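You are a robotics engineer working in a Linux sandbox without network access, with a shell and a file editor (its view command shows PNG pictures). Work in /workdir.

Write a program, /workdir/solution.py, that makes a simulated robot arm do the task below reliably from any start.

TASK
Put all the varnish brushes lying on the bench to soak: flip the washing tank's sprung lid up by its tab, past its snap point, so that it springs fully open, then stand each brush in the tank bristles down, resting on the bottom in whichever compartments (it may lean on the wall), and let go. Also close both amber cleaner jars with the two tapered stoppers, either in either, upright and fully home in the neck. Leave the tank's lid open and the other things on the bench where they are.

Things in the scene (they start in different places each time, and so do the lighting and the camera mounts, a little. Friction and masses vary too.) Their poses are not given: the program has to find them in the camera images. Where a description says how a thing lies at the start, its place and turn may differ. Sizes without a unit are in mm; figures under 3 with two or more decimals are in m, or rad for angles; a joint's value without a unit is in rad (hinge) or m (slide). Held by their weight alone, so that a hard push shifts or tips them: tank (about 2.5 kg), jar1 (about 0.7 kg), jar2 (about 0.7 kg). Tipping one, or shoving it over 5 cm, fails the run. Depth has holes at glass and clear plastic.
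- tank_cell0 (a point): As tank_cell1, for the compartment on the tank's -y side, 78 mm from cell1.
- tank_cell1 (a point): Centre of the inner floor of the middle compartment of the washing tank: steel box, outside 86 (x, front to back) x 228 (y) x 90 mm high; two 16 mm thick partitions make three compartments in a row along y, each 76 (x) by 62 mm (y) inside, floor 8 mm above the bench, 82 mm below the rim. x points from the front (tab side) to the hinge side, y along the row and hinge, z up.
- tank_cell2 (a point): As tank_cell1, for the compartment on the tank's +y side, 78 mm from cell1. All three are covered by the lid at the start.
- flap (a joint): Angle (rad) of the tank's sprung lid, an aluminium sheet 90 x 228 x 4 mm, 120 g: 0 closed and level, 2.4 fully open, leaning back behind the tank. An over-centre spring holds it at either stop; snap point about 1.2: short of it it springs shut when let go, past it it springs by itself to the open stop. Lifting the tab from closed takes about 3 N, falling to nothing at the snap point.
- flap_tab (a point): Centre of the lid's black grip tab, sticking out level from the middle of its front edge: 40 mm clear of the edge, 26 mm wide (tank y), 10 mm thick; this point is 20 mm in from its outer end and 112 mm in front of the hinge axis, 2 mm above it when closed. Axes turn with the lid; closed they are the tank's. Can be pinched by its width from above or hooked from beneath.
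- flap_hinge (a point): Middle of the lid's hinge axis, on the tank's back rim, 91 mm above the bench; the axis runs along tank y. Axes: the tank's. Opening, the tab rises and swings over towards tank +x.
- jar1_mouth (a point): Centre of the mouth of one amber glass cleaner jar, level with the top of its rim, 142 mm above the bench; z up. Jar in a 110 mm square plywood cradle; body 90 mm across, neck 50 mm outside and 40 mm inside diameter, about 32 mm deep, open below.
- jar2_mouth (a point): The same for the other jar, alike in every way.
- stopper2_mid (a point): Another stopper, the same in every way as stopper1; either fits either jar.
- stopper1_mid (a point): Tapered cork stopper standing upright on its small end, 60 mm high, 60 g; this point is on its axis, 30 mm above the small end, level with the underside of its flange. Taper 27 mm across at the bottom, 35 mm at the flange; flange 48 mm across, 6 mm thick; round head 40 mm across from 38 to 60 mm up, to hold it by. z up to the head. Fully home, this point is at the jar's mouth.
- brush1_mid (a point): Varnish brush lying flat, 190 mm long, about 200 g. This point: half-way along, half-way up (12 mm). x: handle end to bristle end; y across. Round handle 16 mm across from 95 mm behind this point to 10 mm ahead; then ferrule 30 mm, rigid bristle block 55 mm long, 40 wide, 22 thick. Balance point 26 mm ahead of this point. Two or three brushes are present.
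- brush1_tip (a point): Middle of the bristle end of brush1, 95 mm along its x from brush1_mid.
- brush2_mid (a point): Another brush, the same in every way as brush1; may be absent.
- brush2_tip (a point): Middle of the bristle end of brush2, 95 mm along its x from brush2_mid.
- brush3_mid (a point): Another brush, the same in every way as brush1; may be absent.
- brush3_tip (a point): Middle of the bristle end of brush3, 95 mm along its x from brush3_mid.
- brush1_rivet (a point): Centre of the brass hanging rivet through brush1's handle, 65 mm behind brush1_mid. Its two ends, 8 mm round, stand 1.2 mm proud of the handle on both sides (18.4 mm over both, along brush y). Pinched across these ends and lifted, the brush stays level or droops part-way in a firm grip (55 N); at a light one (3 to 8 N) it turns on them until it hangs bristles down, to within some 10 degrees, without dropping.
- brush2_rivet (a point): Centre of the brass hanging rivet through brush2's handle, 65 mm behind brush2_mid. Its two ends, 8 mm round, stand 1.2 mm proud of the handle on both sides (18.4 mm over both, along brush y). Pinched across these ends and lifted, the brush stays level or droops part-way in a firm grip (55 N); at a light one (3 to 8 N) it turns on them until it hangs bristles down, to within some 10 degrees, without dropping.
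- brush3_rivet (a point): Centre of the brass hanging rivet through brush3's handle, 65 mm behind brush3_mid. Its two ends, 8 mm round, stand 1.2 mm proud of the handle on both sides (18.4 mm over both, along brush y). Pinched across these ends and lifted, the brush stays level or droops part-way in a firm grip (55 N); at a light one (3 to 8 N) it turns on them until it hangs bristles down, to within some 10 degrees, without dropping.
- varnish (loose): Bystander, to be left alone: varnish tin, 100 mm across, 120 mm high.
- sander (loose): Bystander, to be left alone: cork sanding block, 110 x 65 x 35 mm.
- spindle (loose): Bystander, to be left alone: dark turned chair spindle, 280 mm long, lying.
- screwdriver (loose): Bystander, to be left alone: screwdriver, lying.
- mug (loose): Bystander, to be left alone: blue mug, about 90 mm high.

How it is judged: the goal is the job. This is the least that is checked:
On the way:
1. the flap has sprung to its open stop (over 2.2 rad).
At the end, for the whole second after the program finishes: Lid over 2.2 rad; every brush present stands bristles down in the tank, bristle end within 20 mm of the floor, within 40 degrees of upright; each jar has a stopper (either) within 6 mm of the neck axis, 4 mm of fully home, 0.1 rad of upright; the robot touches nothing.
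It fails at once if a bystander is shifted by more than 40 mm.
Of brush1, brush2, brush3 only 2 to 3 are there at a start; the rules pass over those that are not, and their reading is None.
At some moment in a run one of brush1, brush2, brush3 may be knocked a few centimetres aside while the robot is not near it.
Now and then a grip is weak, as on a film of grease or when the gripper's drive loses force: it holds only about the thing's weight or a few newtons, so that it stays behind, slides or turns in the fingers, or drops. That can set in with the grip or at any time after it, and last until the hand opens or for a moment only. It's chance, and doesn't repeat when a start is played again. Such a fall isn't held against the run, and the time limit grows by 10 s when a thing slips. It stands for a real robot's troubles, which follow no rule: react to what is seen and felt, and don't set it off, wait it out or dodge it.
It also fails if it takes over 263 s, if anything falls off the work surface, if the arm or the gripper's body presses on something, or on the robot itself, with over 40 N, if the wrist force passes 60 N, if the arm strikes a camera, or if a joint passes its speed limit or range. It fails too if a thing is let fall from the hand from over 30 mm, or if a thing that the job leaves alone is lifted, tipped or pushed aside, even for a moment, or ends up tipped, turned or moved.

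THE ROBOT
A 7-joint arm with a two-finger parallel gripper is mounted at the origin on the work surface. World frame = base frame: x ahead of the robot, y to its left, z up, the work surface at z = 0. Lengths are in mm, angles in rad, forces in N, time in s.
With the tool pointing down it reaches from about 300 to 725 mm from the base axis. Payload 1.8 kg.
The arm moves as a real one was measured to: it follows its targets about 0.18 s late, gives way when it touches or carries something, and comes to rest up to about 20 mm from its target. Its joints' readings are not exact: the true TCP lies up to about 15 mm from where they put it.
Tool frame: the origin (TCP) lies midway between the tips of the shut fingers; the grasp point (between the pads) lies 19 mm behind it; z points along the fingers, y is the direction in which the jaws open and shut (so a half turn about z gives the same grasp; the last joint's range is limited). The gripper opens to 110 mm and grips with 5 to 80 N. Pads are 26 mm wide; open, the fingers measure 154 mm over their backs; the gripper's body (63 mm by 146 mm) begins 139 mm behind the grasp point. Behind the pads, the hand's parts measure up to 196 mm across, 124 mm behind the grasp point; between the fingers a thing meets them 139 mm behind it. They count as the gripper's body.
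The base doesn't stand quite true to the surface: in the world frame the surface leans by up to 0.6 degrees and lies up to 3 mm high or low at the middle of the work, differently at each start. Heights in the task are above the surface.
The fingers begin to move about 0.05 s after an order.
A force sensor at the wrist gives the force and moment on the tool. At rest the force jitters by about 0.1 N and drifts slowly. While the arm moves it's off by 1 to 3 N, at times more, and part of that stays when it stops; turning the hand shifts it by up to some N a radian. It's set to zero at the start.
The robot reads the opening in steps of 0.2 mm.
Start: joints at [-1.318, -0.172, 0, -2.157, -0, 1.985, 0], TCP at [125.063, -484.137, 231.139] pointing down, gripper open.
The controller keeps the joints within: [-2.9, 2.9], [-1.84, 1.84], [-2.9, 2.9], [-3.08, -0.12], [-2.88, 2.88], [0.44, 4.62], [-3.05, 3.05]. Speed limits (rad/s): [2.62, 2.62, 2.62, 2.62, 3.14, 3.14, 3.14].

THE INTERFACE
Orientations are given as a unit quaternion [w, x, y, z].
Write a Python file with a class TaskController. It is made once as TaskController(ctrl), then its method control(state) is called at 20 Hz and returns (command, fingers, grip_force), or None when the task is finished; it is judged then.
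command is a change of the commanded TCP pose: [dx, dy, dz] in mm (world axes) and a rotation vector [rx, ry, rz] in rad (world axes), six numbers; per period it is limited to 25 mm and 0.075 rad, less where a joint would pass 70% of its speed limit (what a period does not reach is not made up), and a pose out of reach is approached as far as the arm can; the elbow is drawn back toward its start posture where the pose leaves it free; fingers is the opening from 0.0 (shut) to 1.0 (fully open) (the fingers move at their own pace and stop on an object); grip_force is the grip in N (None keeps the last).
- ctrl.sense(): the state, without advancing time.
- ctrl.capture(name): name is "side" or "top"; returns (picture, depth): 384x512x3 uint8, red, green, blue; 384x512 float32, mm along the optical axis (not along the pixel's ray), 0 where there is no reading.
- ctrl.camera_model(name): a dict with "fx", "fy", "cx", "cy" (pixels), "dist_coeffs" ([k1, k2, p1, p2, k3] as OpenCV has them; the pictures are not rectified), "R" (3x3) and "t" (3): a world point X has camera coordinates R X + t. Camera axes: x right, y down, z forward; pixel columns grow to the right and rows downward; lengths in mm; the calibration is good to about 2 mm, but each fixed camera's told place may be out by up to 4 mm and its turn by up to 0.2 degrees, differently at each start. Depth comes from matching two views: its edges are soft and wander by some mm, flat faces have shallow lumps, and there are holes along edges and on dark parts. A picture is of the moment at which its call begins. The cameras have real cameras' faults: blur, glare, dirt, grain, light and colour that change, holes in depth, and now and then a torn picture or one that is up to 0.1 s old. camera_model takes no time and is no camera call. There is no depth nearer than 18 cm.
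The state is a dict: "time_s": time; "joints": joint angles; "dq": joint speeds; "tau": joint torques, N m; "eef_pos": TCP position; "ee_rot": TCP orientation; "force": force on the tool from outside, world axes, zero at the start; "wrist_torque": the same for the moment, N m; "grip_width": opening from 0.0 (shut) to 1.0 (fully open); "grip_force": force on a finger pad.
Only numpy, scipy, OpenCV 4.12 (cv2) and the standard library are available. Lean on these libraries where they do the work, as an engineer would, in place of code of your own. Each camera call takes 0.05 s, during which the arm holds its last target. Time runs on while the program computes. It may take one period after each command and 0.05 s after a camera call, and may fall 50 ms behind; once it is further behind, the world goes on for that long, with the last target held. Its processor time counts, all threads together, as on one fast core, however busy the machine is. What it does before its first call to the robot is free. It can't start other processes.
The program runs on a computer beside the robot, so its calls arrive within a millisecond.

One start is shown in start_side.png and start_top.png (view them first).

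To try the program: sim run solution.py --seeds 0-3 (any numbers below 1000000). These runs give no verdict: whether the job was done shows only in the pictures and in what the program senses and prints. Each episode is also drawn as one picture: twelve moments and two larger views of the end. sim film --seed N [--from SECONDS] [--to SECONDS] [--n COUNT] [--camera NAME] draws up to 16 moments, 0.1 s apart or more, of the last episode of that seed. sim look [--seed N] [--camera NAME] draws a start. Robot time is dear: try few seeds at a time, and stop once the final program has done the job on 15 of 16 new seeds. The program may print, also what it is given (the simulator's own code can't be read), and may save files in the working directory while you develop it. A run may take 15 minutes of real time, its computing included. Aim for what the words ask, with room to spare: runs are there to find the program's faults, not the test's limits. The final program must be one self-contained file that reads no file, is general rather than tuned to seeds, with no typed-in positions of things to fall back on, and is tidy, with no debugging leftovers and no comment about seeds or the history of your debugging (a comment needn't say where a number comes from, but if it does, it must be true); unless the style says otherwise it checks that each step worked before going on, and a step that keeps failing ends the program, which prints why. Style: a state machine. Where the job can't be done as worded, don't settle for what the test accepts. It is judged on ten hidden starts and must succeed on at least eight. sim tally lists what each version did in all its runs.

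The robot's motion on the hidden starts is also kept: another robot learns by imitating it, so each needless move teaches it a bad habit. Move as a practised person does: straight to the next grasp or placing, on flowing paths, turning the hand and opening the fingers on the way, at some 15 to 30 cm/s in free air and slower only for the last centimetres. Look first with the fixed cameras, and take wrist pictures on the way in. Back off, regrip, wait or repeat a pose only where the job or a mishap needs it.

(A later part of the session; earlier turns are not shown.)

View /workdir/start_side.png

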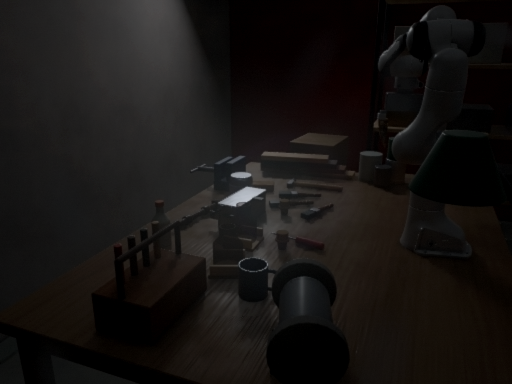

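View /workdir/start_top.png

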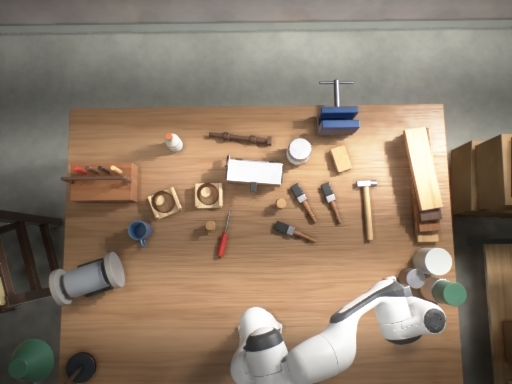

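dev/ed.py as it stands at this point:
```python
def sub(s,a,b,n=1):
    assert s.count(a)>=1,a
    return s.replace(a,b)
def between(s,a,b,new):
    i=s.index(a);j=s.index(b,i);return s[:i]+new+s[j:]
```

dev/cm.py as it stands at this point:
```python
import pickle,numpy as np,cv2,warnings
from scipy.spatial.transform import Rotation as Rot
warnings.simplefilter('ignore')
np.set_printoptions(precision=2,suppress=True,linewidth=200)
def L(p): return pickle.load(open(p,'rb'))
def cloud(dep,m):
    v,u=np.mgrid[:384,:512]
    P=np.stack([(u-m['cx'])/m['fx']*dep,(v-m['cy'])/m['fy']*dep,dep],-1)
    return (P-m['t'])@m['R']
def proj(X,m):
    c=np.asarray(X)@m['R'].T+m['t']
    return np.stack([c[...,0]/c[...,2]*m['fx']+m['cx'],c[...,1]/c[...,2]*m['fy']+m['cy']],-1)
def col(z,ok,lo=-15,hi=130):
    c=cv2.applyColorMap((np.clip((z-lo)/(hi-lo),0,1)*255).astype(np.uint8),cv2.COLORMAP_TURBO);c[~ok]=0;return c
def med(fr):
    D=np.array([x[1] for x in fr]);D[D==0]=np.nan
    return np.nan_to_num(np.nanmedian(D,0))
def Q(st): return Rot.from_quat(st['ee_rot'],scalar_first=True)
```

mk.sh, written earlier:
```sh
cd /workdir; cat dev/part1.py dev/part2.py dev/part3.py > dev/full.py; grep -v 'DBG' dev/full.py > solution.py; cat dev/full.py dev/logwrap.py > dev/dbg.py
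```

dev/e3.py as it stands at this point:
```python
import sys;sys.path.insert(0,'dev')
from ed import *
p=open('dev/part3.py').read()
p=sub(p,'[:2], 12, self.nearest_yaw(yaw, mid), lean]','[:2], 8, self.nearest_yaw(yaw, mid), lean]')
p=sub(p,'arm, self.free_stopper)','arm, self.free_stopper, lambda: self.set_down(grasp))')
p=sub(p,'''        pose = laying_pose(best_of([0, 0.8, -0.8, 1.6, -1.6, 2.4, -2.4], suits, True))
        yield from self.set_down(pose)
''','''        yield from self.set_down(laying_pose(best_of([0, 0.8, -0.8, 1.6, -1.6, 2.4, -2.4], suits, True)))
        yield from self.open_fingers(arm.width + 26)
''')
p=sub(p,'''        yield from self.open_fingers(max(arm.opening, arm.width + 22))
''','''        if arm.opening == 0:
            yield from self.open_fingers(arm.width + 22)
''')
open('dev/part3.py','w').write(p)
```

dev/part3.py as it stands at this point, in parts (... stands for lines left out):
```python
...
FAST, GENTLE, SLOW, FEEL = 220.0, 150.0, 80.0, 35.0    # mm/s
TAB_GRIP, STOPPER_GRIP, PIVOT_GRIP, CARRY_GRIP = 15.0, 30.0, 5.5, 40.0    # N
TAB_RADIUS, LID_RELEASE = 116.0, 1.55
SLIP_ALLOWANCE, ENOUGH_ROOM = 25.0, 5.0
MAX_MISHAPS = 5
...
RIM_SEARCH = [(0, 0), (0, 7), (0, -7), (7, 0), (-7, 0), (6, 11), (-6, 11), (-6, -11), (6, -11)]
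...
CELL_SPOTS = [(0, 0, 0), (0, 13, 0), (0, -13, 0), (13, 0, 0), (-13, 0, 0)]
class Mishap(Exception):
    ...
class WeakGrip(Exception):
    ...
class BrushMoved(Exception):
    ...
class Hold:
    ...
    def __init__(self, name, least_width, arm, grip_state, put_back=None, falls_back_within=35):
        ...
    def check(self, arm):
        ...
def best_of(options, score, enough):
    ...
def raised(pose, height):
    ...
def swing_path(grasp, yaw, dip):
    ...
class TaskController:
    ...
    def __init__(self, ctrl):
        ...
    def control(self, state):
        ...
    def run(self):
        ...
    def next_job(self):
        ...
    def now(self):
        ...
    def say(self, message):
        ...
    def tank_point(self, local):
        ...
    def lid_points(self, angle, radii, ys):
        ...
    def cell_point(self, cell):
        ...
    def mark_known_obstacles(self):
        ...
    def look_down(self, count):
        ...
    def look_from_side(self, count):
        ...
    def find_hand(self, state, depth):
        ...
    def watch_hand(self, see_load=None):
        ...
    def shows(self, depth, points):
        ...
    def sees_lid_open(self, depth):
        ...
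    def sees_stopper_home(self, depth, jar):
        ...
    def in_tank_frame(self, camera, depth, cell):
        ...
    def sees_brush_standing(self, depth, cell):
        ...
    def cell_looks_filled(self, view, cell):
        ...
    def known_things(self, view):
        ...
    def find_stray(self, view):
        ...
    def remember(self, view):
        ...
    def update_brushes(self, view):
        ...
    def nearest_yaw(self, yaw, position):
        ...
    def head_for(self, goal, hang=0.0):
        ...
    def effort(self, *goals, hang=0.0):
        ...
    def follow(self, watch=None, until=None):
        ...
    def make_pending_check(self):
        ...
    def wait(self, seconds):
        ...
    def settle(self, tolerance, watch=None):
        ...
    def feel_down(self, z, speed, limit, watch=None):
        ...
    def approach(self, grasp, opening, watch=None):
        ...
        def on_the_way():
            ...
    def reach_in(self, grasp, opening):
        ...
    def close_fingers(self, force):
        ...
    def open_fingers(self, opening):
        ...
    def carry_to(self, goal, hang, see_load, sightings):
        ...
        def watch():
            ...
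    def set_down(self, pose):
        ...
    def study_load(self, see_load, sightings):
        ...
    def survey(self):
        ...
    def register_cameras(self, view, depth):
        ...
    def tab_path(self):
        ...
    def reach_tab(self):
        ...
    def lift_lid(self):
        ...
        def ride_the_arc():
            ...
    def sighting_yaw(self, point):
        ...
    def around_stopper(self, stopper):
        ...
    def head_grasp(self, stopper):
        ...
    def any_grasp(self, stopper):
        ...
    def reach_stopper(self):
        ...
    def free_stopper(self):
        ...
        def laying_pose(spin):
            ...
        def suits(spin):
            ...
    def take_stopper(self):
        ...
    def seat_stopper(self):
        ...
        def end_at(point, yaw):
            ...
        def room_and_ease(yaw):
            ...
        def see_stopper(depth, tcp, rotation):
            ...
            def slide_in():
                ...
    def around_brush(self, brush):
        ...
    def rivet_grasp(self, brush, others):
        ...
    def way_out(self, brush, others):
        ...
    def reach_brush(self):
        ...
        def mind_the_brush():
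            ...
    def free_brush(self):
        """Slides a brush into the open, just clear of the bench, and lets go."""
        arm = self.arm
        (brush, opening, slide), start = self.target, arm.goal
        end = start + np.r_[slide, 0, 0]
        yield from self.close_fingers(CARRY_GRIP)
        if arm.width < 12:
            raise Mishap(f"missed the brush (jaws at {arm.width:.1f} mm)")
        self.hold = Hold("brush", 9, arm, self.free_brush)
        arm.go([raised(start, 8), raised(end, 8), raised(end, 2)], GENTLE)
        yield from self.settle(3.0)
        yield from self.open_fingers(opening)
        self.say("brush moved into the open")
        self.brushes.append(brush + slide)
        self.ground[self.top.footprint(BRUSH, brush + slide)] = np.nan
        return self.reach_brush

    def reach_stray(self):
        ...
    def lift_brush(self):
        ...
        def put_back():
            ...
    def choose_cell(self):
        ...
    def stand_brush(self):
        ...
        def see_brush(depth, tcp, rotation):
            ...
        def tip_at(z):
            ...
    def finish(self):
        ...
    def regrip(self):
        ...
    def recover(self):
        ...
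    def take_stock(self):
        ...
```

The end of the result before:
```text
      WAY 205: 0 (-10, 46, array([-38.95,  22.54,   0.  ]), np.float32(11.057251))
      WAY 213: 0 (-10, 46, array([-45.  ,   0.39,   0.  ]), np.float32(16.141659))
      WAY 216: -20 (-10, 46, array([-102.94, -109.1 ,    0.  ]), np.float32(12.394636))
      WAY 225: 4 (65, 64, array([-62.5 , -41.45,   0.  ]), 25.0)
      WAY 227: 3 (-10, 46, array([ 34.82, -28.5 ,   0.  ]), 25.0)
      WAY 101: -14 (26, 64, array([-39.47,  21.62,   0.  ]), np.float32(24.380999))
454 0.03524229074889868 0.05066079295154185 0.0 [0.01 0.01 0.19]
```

```bash
cd /workdir && python - <<'E'
import sys;sys.path.insert(0,'dev')
from ed import *
p=open('dev/part3.py').read()
p=sub(p,'''        self.brushes.append(brush + slide)
''','''        self.brushes.append(brush + slide)
        self.obstacles.add(brush_outline(brush + slide))
''')
open('dev/part3.py','w').write(p)
E
sh dev/mk.sh; sim run dev/dbg.py --seeds 101,216 2>&1 | grep -v 'DBG stopper\|DBG blocked' | cut -c1-200; sim tally | tail -2
```

```text
seed 101: ran (49.8 s, 0.65 s of it while the program computed)
  peaks (forces smoothed over 0.04 s; joint_speed as a share of its limit): {'wrist_N': 8.43, 'joint_speed': 0.38}
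  printed:
    key 316_5762
      0.00 s  found 1 tank, 2 jars, 2 stoppers, 2 brushes
       touch surprise -0.8 [-0.  1.  0.]
      7.44 s  lid open
     13.54 s  DBG depth 27.4 pos [  0.2  -1.7 -27.4] F [-2.  -1.8  5.3]
     13.69 s  stopper seated
     14.59 s  DBG home 0 [2.2 1.  1.7]
     17.59 s  seat_stopper: weak grip on the stopper
     23.04 s  DBG depth 29.2 pos [  1.   -0.8 -29.2] F [-1.7 -1.9  9.3]
     23.19 s  stopper seated
     23.19 s  DBG room 25.0 opening 46 way out None
     24.29 s  DBG home 1 [ 0.9  4.4 -0. ]
     27.84 s  DBG bench at 2.3 F [-0.8 -0.5  7. ] xy [0.4 1.4 1.3]
       touch surprise -2.3 [0. 0. 1.]
     28.29 s  DBG brush width 16.2 F [ 1.6  0.  -0.1]
     31.29 s  DBG swing -0.23535826844997246 w 17.6 z 249 yaw -1.27
     31.74 s  DBG swing -0.23472059671856232 w 17.6 z 269 yaw -1.39
     32.24 s  DBG swing -0.14612664955192461 w 17.6 z 274 yaw -1.53
     34.39 s  DBG brush tip 14.0 F [-1.9  0.1 10.5] tilt 0.23
     34.54 s  brush standing
     34.54 s  DBG room -13.8 opening 32 way out (array([ 603.90314856, -150.89638611,    4.        ,   -2.4421303 ,
              0.        ]), 64, array([-39.47961034,  21.59537838,   0.        ]))
     35.71 s  DBG handle 2 51
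     38.41 s  DBG bench at 2.2 F [-1.   0.5  5.2] xy [-0.2  2.1 -1.8]
       touch surprise -2.2 [0. 0. 1.]
     39.96 s  brush moved into the open
     39.96 s  DBG room 23.1 opening 46 way out None
     41.56 s  DBG bench at 1.6 F [-0.6 -0.1  3.6] xy [-0.9 -0.5  0.6]
       touch surprise -1.6 [0. 0. 1.]
     42.01 s  DBG brush width 16.2 F [ 0.2  0.6 -0.3]
     43.76 s  DBG swing 0.03714900612702092 w 16.2 z 171 yaw -2.27
     44.21 s  DBG swing 0.07459926289318217 w 17.6 z 212 yaw -1.96
     44.71 s  DBG swing 0.03244698766034684 w 17.6 z 253 yaw -1.61
     47.06 s  DBG brush tip 10.1 F [-2.6 -0.8 10.1] tilt -0.04
     47.21 s  brush standing
     48.30 s  DBG home 0 [2.6 1.  1.2]
     48.30 s  DBG home 1 [0.8 2.7 0.4]
     48.30 s  DBG handle 0 60
     48.30 s  DBG handle 2 61
     48.30 s  done: lid open, 2 jars closed, 2 brushes in the tank
seed 216: ran (75.01 s, 1.56 s of it while the program computed)
  peaks (forces smoothed over 0.04 s; joint_speed as a share of its limit): {'wrist_N': 9.53, 'joint_speed': 0.28}
  printed:
    key 250_5713
      0.00 s  found 1 tank, 2 jars, 2 stoppers, 3 brushes
       touch surprise 0.3 [-0.  1.  0.]
      7.04 s  lid open
     12.94 s  DBG depth 29.7 pos [ -0.   -0.6 -29.7] F [-1.2 -3.3  9.4]
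     13.09 s  stopper seated
     13.99 s  DBG home 1 [0.4 2.  0.3]
     21.89 s  DBG depth 29.0 pos [  0.9  -3.1 -29. ] F [-1.4 -2.   4.9]
     22.04 s  stopper seated
     22.04 s  DBG room 25.0 opening 46 way out None
     23.18 s  DBG home 0 [ 1.1 -0.5  2.9]
     27.28 s  DBG bench at 2.2 F [-3.4  0.6 10.1] xy [0.6 2.4 1.2]
       touch surprise -2.2 [0. 0. 1.]
     27.73 s  DBG brush width 16.7 F [-0.6  0.2 -0.1]
     30.58 s  DBG swing -0.037521095439187996 w 19.1 z 239 yaw -1.22
     31.03 s  DBG swing -0.02458974926149049 w 19.1 z 264 yaw -1.36
     31.48 s  DBG swing -0.04781503976157124 w 19.1 z 272 yaw -1.51
     33.73 s  DBG brush tip 11.4 F [-2.8 -1.7 12. ] tilt 0.04
     33.88 s  brush standing
     33.88 s  DBG room -9.9 opening 32 way out None
     33.88 s  reach_brush: there is no room to take the brush
     37.60 s  DBG home 0 [ 1.6 -0.2  2.7]
     37.60 s  DBG home 1 [0.3 0.8 0.3]
     37.60 s  DBG handle 2 57
     37.60 s  DBG stray None
     37.60 s  lid open, 2 jars closed, 1 brushes standing; to pick up: 0 stoppers, 2 brushes
     37.60 s  DBG room -11.4 opening 32 way out (array([ 539.8950833 , -242.23187248,    4.        ,    0.9625976 ,
              0.        ]), 64, array([ 25.10355903, -37.34717291,   0.        ]))
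     42.44 s  DBG bench at 1.0 F [-1.7  2.7  7.7] xy [ 0.9  2.7 -3. ]
       touch surprise -1.0 [0. 0. 1.]
     42.89 s  free_brush: weak grip on the brush
     44.39 s  brush moved into the open
     44.39 s  DBG room 25.0 opening 46 way out None
     46.24 s  DBG bench at 0.2 F [-1.1  1.1  5.1] xy [-0.7 -0.6 -0.8]
       touch surprise -0.2 [0. 0. 1.]
     46.69 s  DBG brush width 16.2 F [-0.1  0.2  0.4]
     48.94 s  DBG swing -0.10529172823198871 w 17.6 z 212 yaw 1.25
     49.39 s  DBG swing -0.11688424679163485 w 17.6 z 241 yaw 1.42
     49.84 s  DBG swing -0.12460404131692604 w 17.6 z 266 yaw 1.59
     52.19 s  DBG brush tip 8.2 F [-0.7 -1.2  6.3] tilt 0.12
     52.34 s  brush standing
     52.34 s  DBG room -20.2 opening 32 way out (array([604.22184427, -87.24704862,   4.        ,   0.8038123 ,
             0.        ]), 46, array([-52.04751582, -54.00051942,   0.        ]))
     53.56 s  DBG handle 1 55
     55.56 s  DBG bench at 0.1 F [-1.6  0.2  6.6] xy [ 0.6 -1.3 -3.9]
       touch surprise -0.1 [0. 0. 1.]
     57.41 s  brush moved into the open
     57.41 s  DBG room 22.4 opening 46 way out None
     58.91 s  DBG bench at 0.3 F [-0.4  0.4  5.6] xy [-0.9 -0.2 -0.7]
       touch surprise -0.3 [0. 0. 1.]
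     59.36 s  DBG brush width 16.2 F [ 0.6 -0.2  0.5]
     61.11 s  the brush slid in the fingers
     61.16 s  stand_brush: lost hold of the brush
     63.56 s  DBG home 0 [0.8 0.5 0.7]
     63.56 s  DBG home 1 [-0.1  1.1  0.3]
     63.56 s  DBG handle 1 68
     63.56 s  DBG handle 2 63
     63.56 s  DBG stray None
     63.56 s  lid open, 2 jars closed, 2 brushes standing; to pick up: 0 stoppers, 1 brushes
     63.56 s  DBG room 9.9 opening 46 way out None
     66.96 s  DBG bench at 0.0 F [-2.5  0.5  7.4] xy [-0.3 -0.9 -1. ]
       touch surprise -0.0 [0. 0. 1.]
     67.41 s  DBG brush width 16.2 F [-0.7 -0.1  0.3]
     69.21 s  DBG swing -0.1246188287232966 w 16.2 z 174 yaw 1.20
     69.66 s  DBG swing -0.041374469717028454 w 17.6 z 219 yaw 1.46
     70.11 s  DBG swing -0.07922673272483671 w 17.6 z 256 yaw 1.62
     72.21 s  DBG brush tip 8.8 F [-1.  -1.7  5. ] tilt 0.08
     72.36 s  brush standing
     73.47 s  DBG home 0 [1.2 0.5 1.7]
     73.47 s  DBG home 1 [0.4 0.8 0.1]
     73.47 s  DBG handle 0 77
     73.47 s  DBG handle 1 88
     73.47 s  DBG handle 2 61
     73.47 s  done: lid open, 2 jars closed, 3 brushes in the tank
seed 101 drawn, picture: /workdir/pics/film_67_101.png
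seed 216 drawn, picture: /workdir/pics/film_67_216.png
2 run
version 12, dev/dbg.py: 2 runs, on seeds 101,216; peak wrist force 10 N, highest fall 42 mm, largest shift of a thing to be left alone 0 mm
The program as it stands hasn't run.
```

```bash
cd /workdir && python - <<'E'
import sys;sys.path.insert(0,'dev')
from cm import *
for k,a,b in (('316_5762',16.7,18.6),('250_5713',42.4,43.9),('250_5713',59.2,61.3)):
  r=L('data/r%s.pkl'%k);print(k)
  for l in r['log']:
    t=l['st']['time_s']
    if a<t<b: print('%.2f'%t,l['pos'],l['f'],'w %.1f gf %.1f'%(l['st']['grip_width']*110,l['st']['grip_force']),l['grip'],round(l['op']))
E
cat dev/tops.py; python dev/tops.py 250_5713 0 22 33.8 37.5 63.5
```

View /workdir/pics/a.png

```text
316_5762
16.79 [574.31 -48.44  53.72] [ 0.22  0.71 -0.53] w 66.0 gf 0.0 30.0 66
16.84 [574.07 -48.44  50.39] [ 0.16  0.41 -0.75] w 66.0 gf 0.0 30.0 66
16.89 [574.14 -48.51  47.73] [ 0.16  0.66 -1.35] w 66.0 gf 0.0 30.0 66
16.94 [574.43 -48.73  45.67] [ 0.45  0.63 -0.79] w 66.0 gf 0.0 30.0 66
16.99 [574.68 -48.96  44.13] [-0.01  0.62 -0.5 ] w 66.0 gf 0.0 30.0 66
17.04 [574.85 -49.08  43.08] [ 0.26  0.48 -0.63] w 66.0 gf 0.0 30.0 66
17.09 [574.94 -49.06  42.42] [ 0.17  0.22 -0.27] w 66.0 gf 0.0 30.0 59
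17.14 [574.99 -48.88  42.05] [ 0.25  0.27 -0.3 ] w 66.0 gf 0.0 30.0 52
17.19 [575.02 -48.55  41.82] [ 0.52  0.17 -0.24] w 61.7 gf 0.0 30.0 45
17.24 [575.   -48.11  41.65] [ 0.37  0.65 -0.35] w 55.5 gf 0.0 30.0 38
17.29 [574.97 -47.68  41.54] [ 0.25  0.38 -0.4 ] w 49.0 gf 0.0 30.0 31
17.34 [575.05 -47.37  41.52] [0.24 0.9  0.27] w 42.1 gf 0.5 30.0 24
17.39 [575.35 -47.    41.74] [0.14 0.45 1.24] w 36.1 gf 33.1 30.0 17
17.44 [575.62 -46.85  41.88] [-0.19  0.36  0.4 ] w 36.1 gf 33.7 30.0 10
17.49 [575.59 -46.92  41.84] [0.   0.83 0.91] w 36.1 gf 33.7 30.0 3
17.54 [575.58 -46.97  41.83] [-0.18  0.85  2.62] w 35.3 gf 24.8 30.0 0
17.59 [575.7  -47.09  41.9 ] [0.14 0.87 2.27] w 37.8 gf 5.9 30.0 0
17.64 [575.8  -47.26  41.96] [-0.15  1.04  2.27] w 38.1 gf 4.2 30.0 0
17.69 [575.91 -47.36  42.02] [-0.02  1.07  1.96] w 38.1 gf 3.8 30.0 0
17.74 [576.26 -47.4   42.33] [-0.39  0.99  1.34] w 38.1 gf 3.6 30.0 0
17.79 [576.76 -47.43  42.98] [0.27 0.79 0.6 ] w 38.1 gf 3.5 30.0 0
17.84 [577.2  -47.61  43.81] [ 0.93  0.81 -0.45] w 37.8 gf 3.5 30.0 0
17.89 [577.47 -48.1   44.46] [ 0.24  0.43 -0.94] w 34.8 gf 30.0 30.0 0
17.94 [577.5  -48.78  44.66] [ 0.25  0.14 -0.76] w 34.8 gf 30.0 30.0 0
17.99 [577.35 -49.31  44.53] [ 0.26  0.14 -1.03] w 34.8 gf 30.0 30.0 0
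18.04 [577.12 -49.49  44.11] [ 0.6   0.06 -0.59] w 34.8 gf 30.0 30.0 0
18.09 [576.79 -49.59  43.44] [0.29 0.45 4.55] w 34.8 gf 30.1 30.0 0
18.14 [576.83 -49.63  43.4 ] [-0.39  0.73  4.74] w 34.8 gf 30.1 30.0 0
18.19 [576.94 -49.61  43.39] [-0.51  0.68  4.73] w 34.8 gf 30.1 30.0 0
18.24 [577.02 -49.57  43.4 ] [-0.29  0.48  4.61] w 34.8 gf 30.1 30.0 60
18.29 [577.02 -49.6   43.42] [-0.55  0.44  4.56] w 34.8 gf 30.1 30.0 60
18.34 [576.99 -49.53  43.37] [-0.06  0.32 -0.08] w 43.8 gf 0.0 30.0 60
18.39 [576.73 -49.48  42.87] [-0.17  0.29  0.03] w 54.3 gf 0.0 30.0 60
18.44 [576.37 -49.3   42.17] [ 0.1   0.47 -0.25] w 58.0 gf 0.0 30.0 53
18.49 [576.01 -48.95  41.38] [ 0.33  0.73 -0.52] w 59.2 gf 0.0 30.0 46
18.54 [575.67 -48.79  40.71] [ 0.44  0.06 -0.65] w 55.5 gf 0.0 30.0 39
18.59 [575.52 -48.95  40.42] [ 0.39  0.31 -0.69] w 49.5 gf 0.0 30.0 32
250_5713
42.44 [ 540.71 -239.5     0.71] [-1.69  2.68  7.74] w 64.0 gf 5.0 40.0 57
42.49 [ 540.91 -239.66    0.62] [-3.23  3.19  9.32] w 64.0 gf 4.7 40.0 50
42.54 [ 541.99 -240.65    1.29] [0.76 0.49 1.66] w 59.7 gf 0.8 40.0 43
42.59 [ 542.3  -241.29    1.6 ] [ 0.06  0.15 -0.06] w 53.5 gf 0.2 40.0 36
42.64 [ 542.21 -241.41    1.71] [-0.19  0.13 -0.25] w 47.0 gf 0.0 40.0 29
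42.69 [ 542.32 -241.04    1.76] [0.33 0.4  1.18] w 40.1 gf 1.4 40.0 22
42.74 [ 542.47 -240.41    1.83] [-0.15  0.13 -0.59] w 37.8 gf 39.8 40.0 15
42.79 [ 542.68 -239.83    1.84] [-0.06  0.26 -1.03] w 37.8 gf 39.8 40.0 8
42.84 [ 542.78 -239.44    1.81] [-0.03  0.28 -0.77] w 37.8 gf 39.8 40.0 1
42.89 [ 542.82 -239.28    1.85] [-0.5   0.61 -0.94] w 38.8 gf 12.1 40.0 0
42.94 [ 542.8  -239.35    1.93] [-0.06  0.18 -0.87] w 39.3 gf 5.2 40.0 45
42.99 [ 542.73 -239.55    2.05] [-0.12  0.16 -0.67] w 39.3 gf 4.7 40.0 38
43.04 [ 542.62 -239.92    2.25] [-0.19  0.39 -0.71] w 42.8 gf 0.0 40.0 31
43.09 [ 542.51 -240.31    2.53] [-0.45  0.16 -0.95] w 40.1 gf 0.2 40.0 24
43.14 [ 542.37 -240.49    2.68] [-0.26  0.26 -1.13] w 37.1 gf 40.0 40.0 17
43.19 [ 542.28 -240.5     2.65] [-0.04  0.24 -0.94] w 37.1 gf 40.0 40.0 10
43.24 [ 542.16 -240.42    2.49] [-0.1  -0.16 -0.22] w 37.1 gf 40.0 40.0 3
43.29 [ 542.15 -240.37    2.5 ] [-0.07 -0.04 -0.13] w 37.1 gf 40.0 40.0 0
43.34 [ 542.16 -240.33    2.55] [-0.29  0.25 -0.35] w 37.1 gf 40.0 40.0 0
43.39 [ 542.14 -240.27    2.55] [-0.16  0.11 -0.23] w 37.1 gf 40.0 40.0 0
43.44 [ 542.16 -240.24    2.63] [-0.22  0.26 -0.56] w 37.1 gf 40.0 40.0 0
43.49 [ 542.23 -240.22    2.82] [-0.22  0.32 -1.46] w 37.1 gf 40.0 40.0 0
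43.54 [ 542.1  -240.16    3.04] [-0.57  0.39 -1.91] w 37.1 gf 40.0 40.0 0
43.59 [ 541.86 -240.17    3.35] [-0.63  0.65 -2.39] w 37.1 gf 40.0 40.0 0
43.64 [ 541.75 -240.51    4.01] [-1.13  1.14 -2.41] w 37.1 gf 40.0 40.0 0
43.69 [ 542.53 -241.73    4.9 ] [-1.28  1.97 -2.17] w 37.1 gf 40.0 40.0 0
43.74 [ 544.53 -244.05    5.87] [-1.1   1.32 -2.5 ] w 37.1 gf 40.0 40.0 0
43.79 [ 547.73 -247.54    6.71] [-0.53  1.29 -1.94] w 37.1 gf 40.0 40.0 0
43.84 [ 551.57 -252.35    7.19] [-1.03  1.33 -2.43] w 37.1 gf 40.0 40.0 0
43.89 [ 555.48 -258.13    7.2 ] [-0.96  0.48 -1.99] w 37.1 gf 40.0 40.0 0
250_5713
59.21 [ 592.08 -103.04    2.11] [0.24 0.27 0.29] w 15.2 gf 6.3 5.5 0
59.26 [ 591.74 -102.7     2.  ] [0.55 0.29 0.22] w 15.4 gf 5.5 5.5 0
59.31 [ 591.48 -102.4     1.94] [0.89 0.18 0.38] w 15.4 gf 5.5 5.5 0
59.36 [ 591.31 -102.2     1.88] [ 0.65 -0.2   0.52] w 15.4 gf 5.5 5.5 0
59.41 [ 591.21 -102.12    1.85] [0.85 0.22 0.42] w 15.4 gf 5.5 5.5 0
59.46 [ 591.18 -102.1     1.85] [0.86 0.15 0.56] w 15.4 gf 5.5 5.5 0
59.51 [ 591.23 -102.11    1.95] [ 0.73  0.02 -0.09] w 15.4 gf 5.5 5.5 0
59.56 [ 591.21 -102.11    2.42] [ 0.78 -0.09 -0.67] w 15.4 gf 5.5 5.5 0
59.61 [ 591.04 -102.07    3.54] [ 0.32 -0.13 -0.67] w 15.4 gf 5.5 5.5 0
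59.66 [ 590.78 -101.98    5.58] [ 0.49  0.07 -1.66] w 15.4 gf 5.5 5.5 0
59.71 [ 590.54 -101.88    8.8 ] [ 0.92 -0.61 -1.58] w 15.4 gf 5.5 5.5 0
59.76 [ 590.26 -101.83   13.32] [ 1.49  0.06 -1.77] w 15.2 gf 5.5 5.5 0
59.81 [ 589.97 -101.85   19.2 ] [ 1.3  -0.03 -1.54] w 13.4 gf 5.4 5.5 0
59.86 [ 589.43 -101.99   26.09] [ 1.43  0.06 -1.11] w 13.4 gf 5.5 5.5 0
59.91 [ 588.76 -102.22   33.7 ] [ 1.2   0.12 -0.62] w 13.2 gf 5.5 5.5 0
59.96 [ 587.81 -102.91   41.64] [ 0.96 -0.55  0.09] w 12.7 gf 5.8 5.5 0
60.01 [ 586.58 -104.21   49.71] [ 0.7   0.17 -0.19] w 12.9 gf 5.8 5.5 0
60.06 [ 585.16 -106.12   57.79] [ 0.75  0.04 -0.81] w 12.2 gf 6.0 5.5 0
60.11 [ 583.48 -108.53   65.81] [-0.06 -0.18 -1.21] w 12.2 gf 5.7 5.5 0
60.16 [ 581.57 -111.25   73.75] [-0.19  0.62 -1.44] w 11.9 gf 5.8 5.5 0
60.21 [ 579.42 -114.17   81.52] [-0.49  0.4  -1.23] w 11.9 gf 5.6 5.5 0
60.26 [ 577.01 -117.23   89.08] [ 0.3   0.17 -2.  ] w 11.9 gf 5.6 5.5 0
60.31 [ 574.3  -120.4    96.34] [ 0.75  0.63 -2.08] w 11.9 gf 5.6 5.5 0
60.36 [ 571.2  -123.69  103.22] [ 1.71  0.62 -1.31] w 11.7 gf 5.5 5.5 0
60.41 [ 567.72 -127.13  109.73] [ 1.77  0.91 -1.43] w 11.7 gf 5.5 5.5 0
60.46 [ 563.83 -130.83  115.83] [ 1.34  0.03 -1.13] w 11.7 gf 5.5 5.5 0
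60.51 [ 559.58 -134.83  121.55] [ 1.83  0.86 -1.85] w 11.7 gf 5.5 5.5 0
60.56 [ 555.04 -139.19  126.93] [ 1.88  1.23 -0.58] w 11.7 gf 5.5 5.5 0
60.61 [ 550.41 -143.87  132.03] [ 1.71  0.31 -1.38] w 11.7 gf 5.5 5.5 0
60.66 [ 545.64 -148.87  136.86] [ 0.71  0.4  -0.35] w 11.4 gf 5.5 5.5 0
60.71 [ 540.71 -154.05  141.34] [ 1.56  0.65 -0.76] w 11.4 gf 5.5 5.5 0
60.76 [ 535.63 -159.39  145.42] [1.37 0.58 0.44] w 11.4 gf 5.5 5.5 0
60.81 [ 530.41 -165.01  149.14] [1.17 0.88 0.21] w 11.4 gf 5.5 5.5 0
60.86 [ 525.13 -170.63  152.57] [ 0.39  0.91 -0.23] w 11.4 gf 5.5 5.5 0
60.91 [ 519.74 -176.11  155.77] [ 0.58  0.42 -2.06] w 11.4 gf 5.5 5.5 0
60.96 [ 514.36 -181.26  158.79] [ 0.71 -0.93 -2.5 ] w 11.2 gf 5.5 5.5 0
61.01 [ 509.59 -185.6   161.94] [-0.   -0.22 -2.74] w 11.2 gf 5.5 5.5 0
61.06 [ 505.96 -188.54  165.5 ] [ 0.5  -1.32 -2.81] w 11.2 gf 5.5 5.5 0
61.11 [ 503.59 -189.9   169.52] [-0.45 -1.04 -2.63] w 11.2 gf 5.6 40.0 0
61.16 [ 502.53 -189.54  174.04] [ 0.42 -0.73 -2.5 ] w 4.2 gf 22.2 40.0 29
61.21 [ 502.47 -187.56  178.93] [ 0.08 -1.22 -2.78] w 1.7 gf 19.1 40.0 29
61.26 [ 503.38 -183.75  184.35] [ 0.77 -1.32  0.3 ] w 11.0 gf 0.0 40.0 29
from cm import *
import sys;sys.path.insert(0,'.')
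import solution as S
key=sys.argv[1];ts=[float(x) for x in sys.argv[2:]];r=L('data/r%s.pkl'%key);top=S.Camera(r['m']['top']);C=[c for c in L('data/c%s.pkl'%key) if c[0]=='top']
print([round(c[1]['time_s'],1) for c in C]);ims=[];b=S.TopView(top,[(c[2],c[3]/16.) for c in C[:4]]).bench
for t in ts:
    c=min(C,key=lambda c:abs(c[1]['time_s']-t));cs=[x for x in C if abs(x[1]['time_s']-c[1]['time_s'])<.3]
    v=S.TopView(top,[(x[2],x[3]/16.) for x in cs],b)
    im=cv2.resize((255*(v.colour/np.percentile(v.colour[130:280,130:350],99)).clip(0,1)).astype(np.uint8)[...,::-1],None,fx=4,fy=4,interpolation=2)
    h=cv2.resize(col(np.nan_to_num(v.height),np.isfinite(v.height),-5,70),None,fx=4,fy=4,interpolation=0)
    for p in v.brushes():
        P=S.place([(-95,-8,18),(10,-8,18),(10,-20,18),(95,-20,18),(95,20,18),(10,20,18),(10,8,18),(-95,8,18)],np.r_[p[:2],0],p[2])
        for y in (im,h):cv2.polylines(y,[((top.project(P)+.5)*4).astype(np.int32)],True,(0,255,0))
        print(t,p,v.fit(S.BRUSH,p)[1:])
    ims.append(np.vstack([y[540:1080,860:1480] for y in (im,h)]))
cv2.imwrite('pics/a.png',np.hstack(ims))
[0.0, 0.1, 0.1, 0.1, 22.0, 22.1, 23.4, 24.0, 24.6, 25.2, 25.8, 33.9, 33.9, 37.6, 37.6, 37.7, 37.8, 37.8, 37.9, 38.9, 39.5, 40.1, 40.7, 41.3, 52.3, 52.4, 53.7, 54.3, 63.6, 63.6, 63.7, 63.7, 63.8, 63.8, 64.9, 65.5, 72.4, 72.4]
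0.0 [597.11 -93.95   3.96] (np.float64(1.6842472335474519), np.float64(1.0))
0.0 [ 562.8  -228.71    4.09] (np.float64(2.4353472402845027), np.float64(1.0))
0.0 [ 440.46 -356.41    2.34] (np.float64(2.743928754988008), np.float64(1.0))
22.0 [597.68 -93.58   3.94] (np.float64(1.990428360531729), np.float64(0.9084507042253521))
22.0 [ 577.95 -189.88    4.08] (np.float64(2.4786377747746964), np.float64(1.0))
22.0 [ 440.51 -356.5     2.34] (np.float64(3.0877279496595698), np.float64(0.9522184300341296))
33.8 [597.38 -93.07   3.95] (np.float64(1.9429997158605832), np.float64(0.9337979094076655))
33.8 [ 577.64 -189.05    4.09] (np.float64(2.294335140551192), np.float64(0.9930795847750865))
37.5 [596.67 -93.48   3.96] (np.float64(1.6854059513097315), np.float64(0.9403508771929825))
37.5 [ 577.04 -188.88    4.1 ] (np.float64(2.263485177410589), np.float64(1.0))
63.5 [ 529.85 -139.74    4.17] (np.float64(2.2146386283124597), np.float64(1.0))
```

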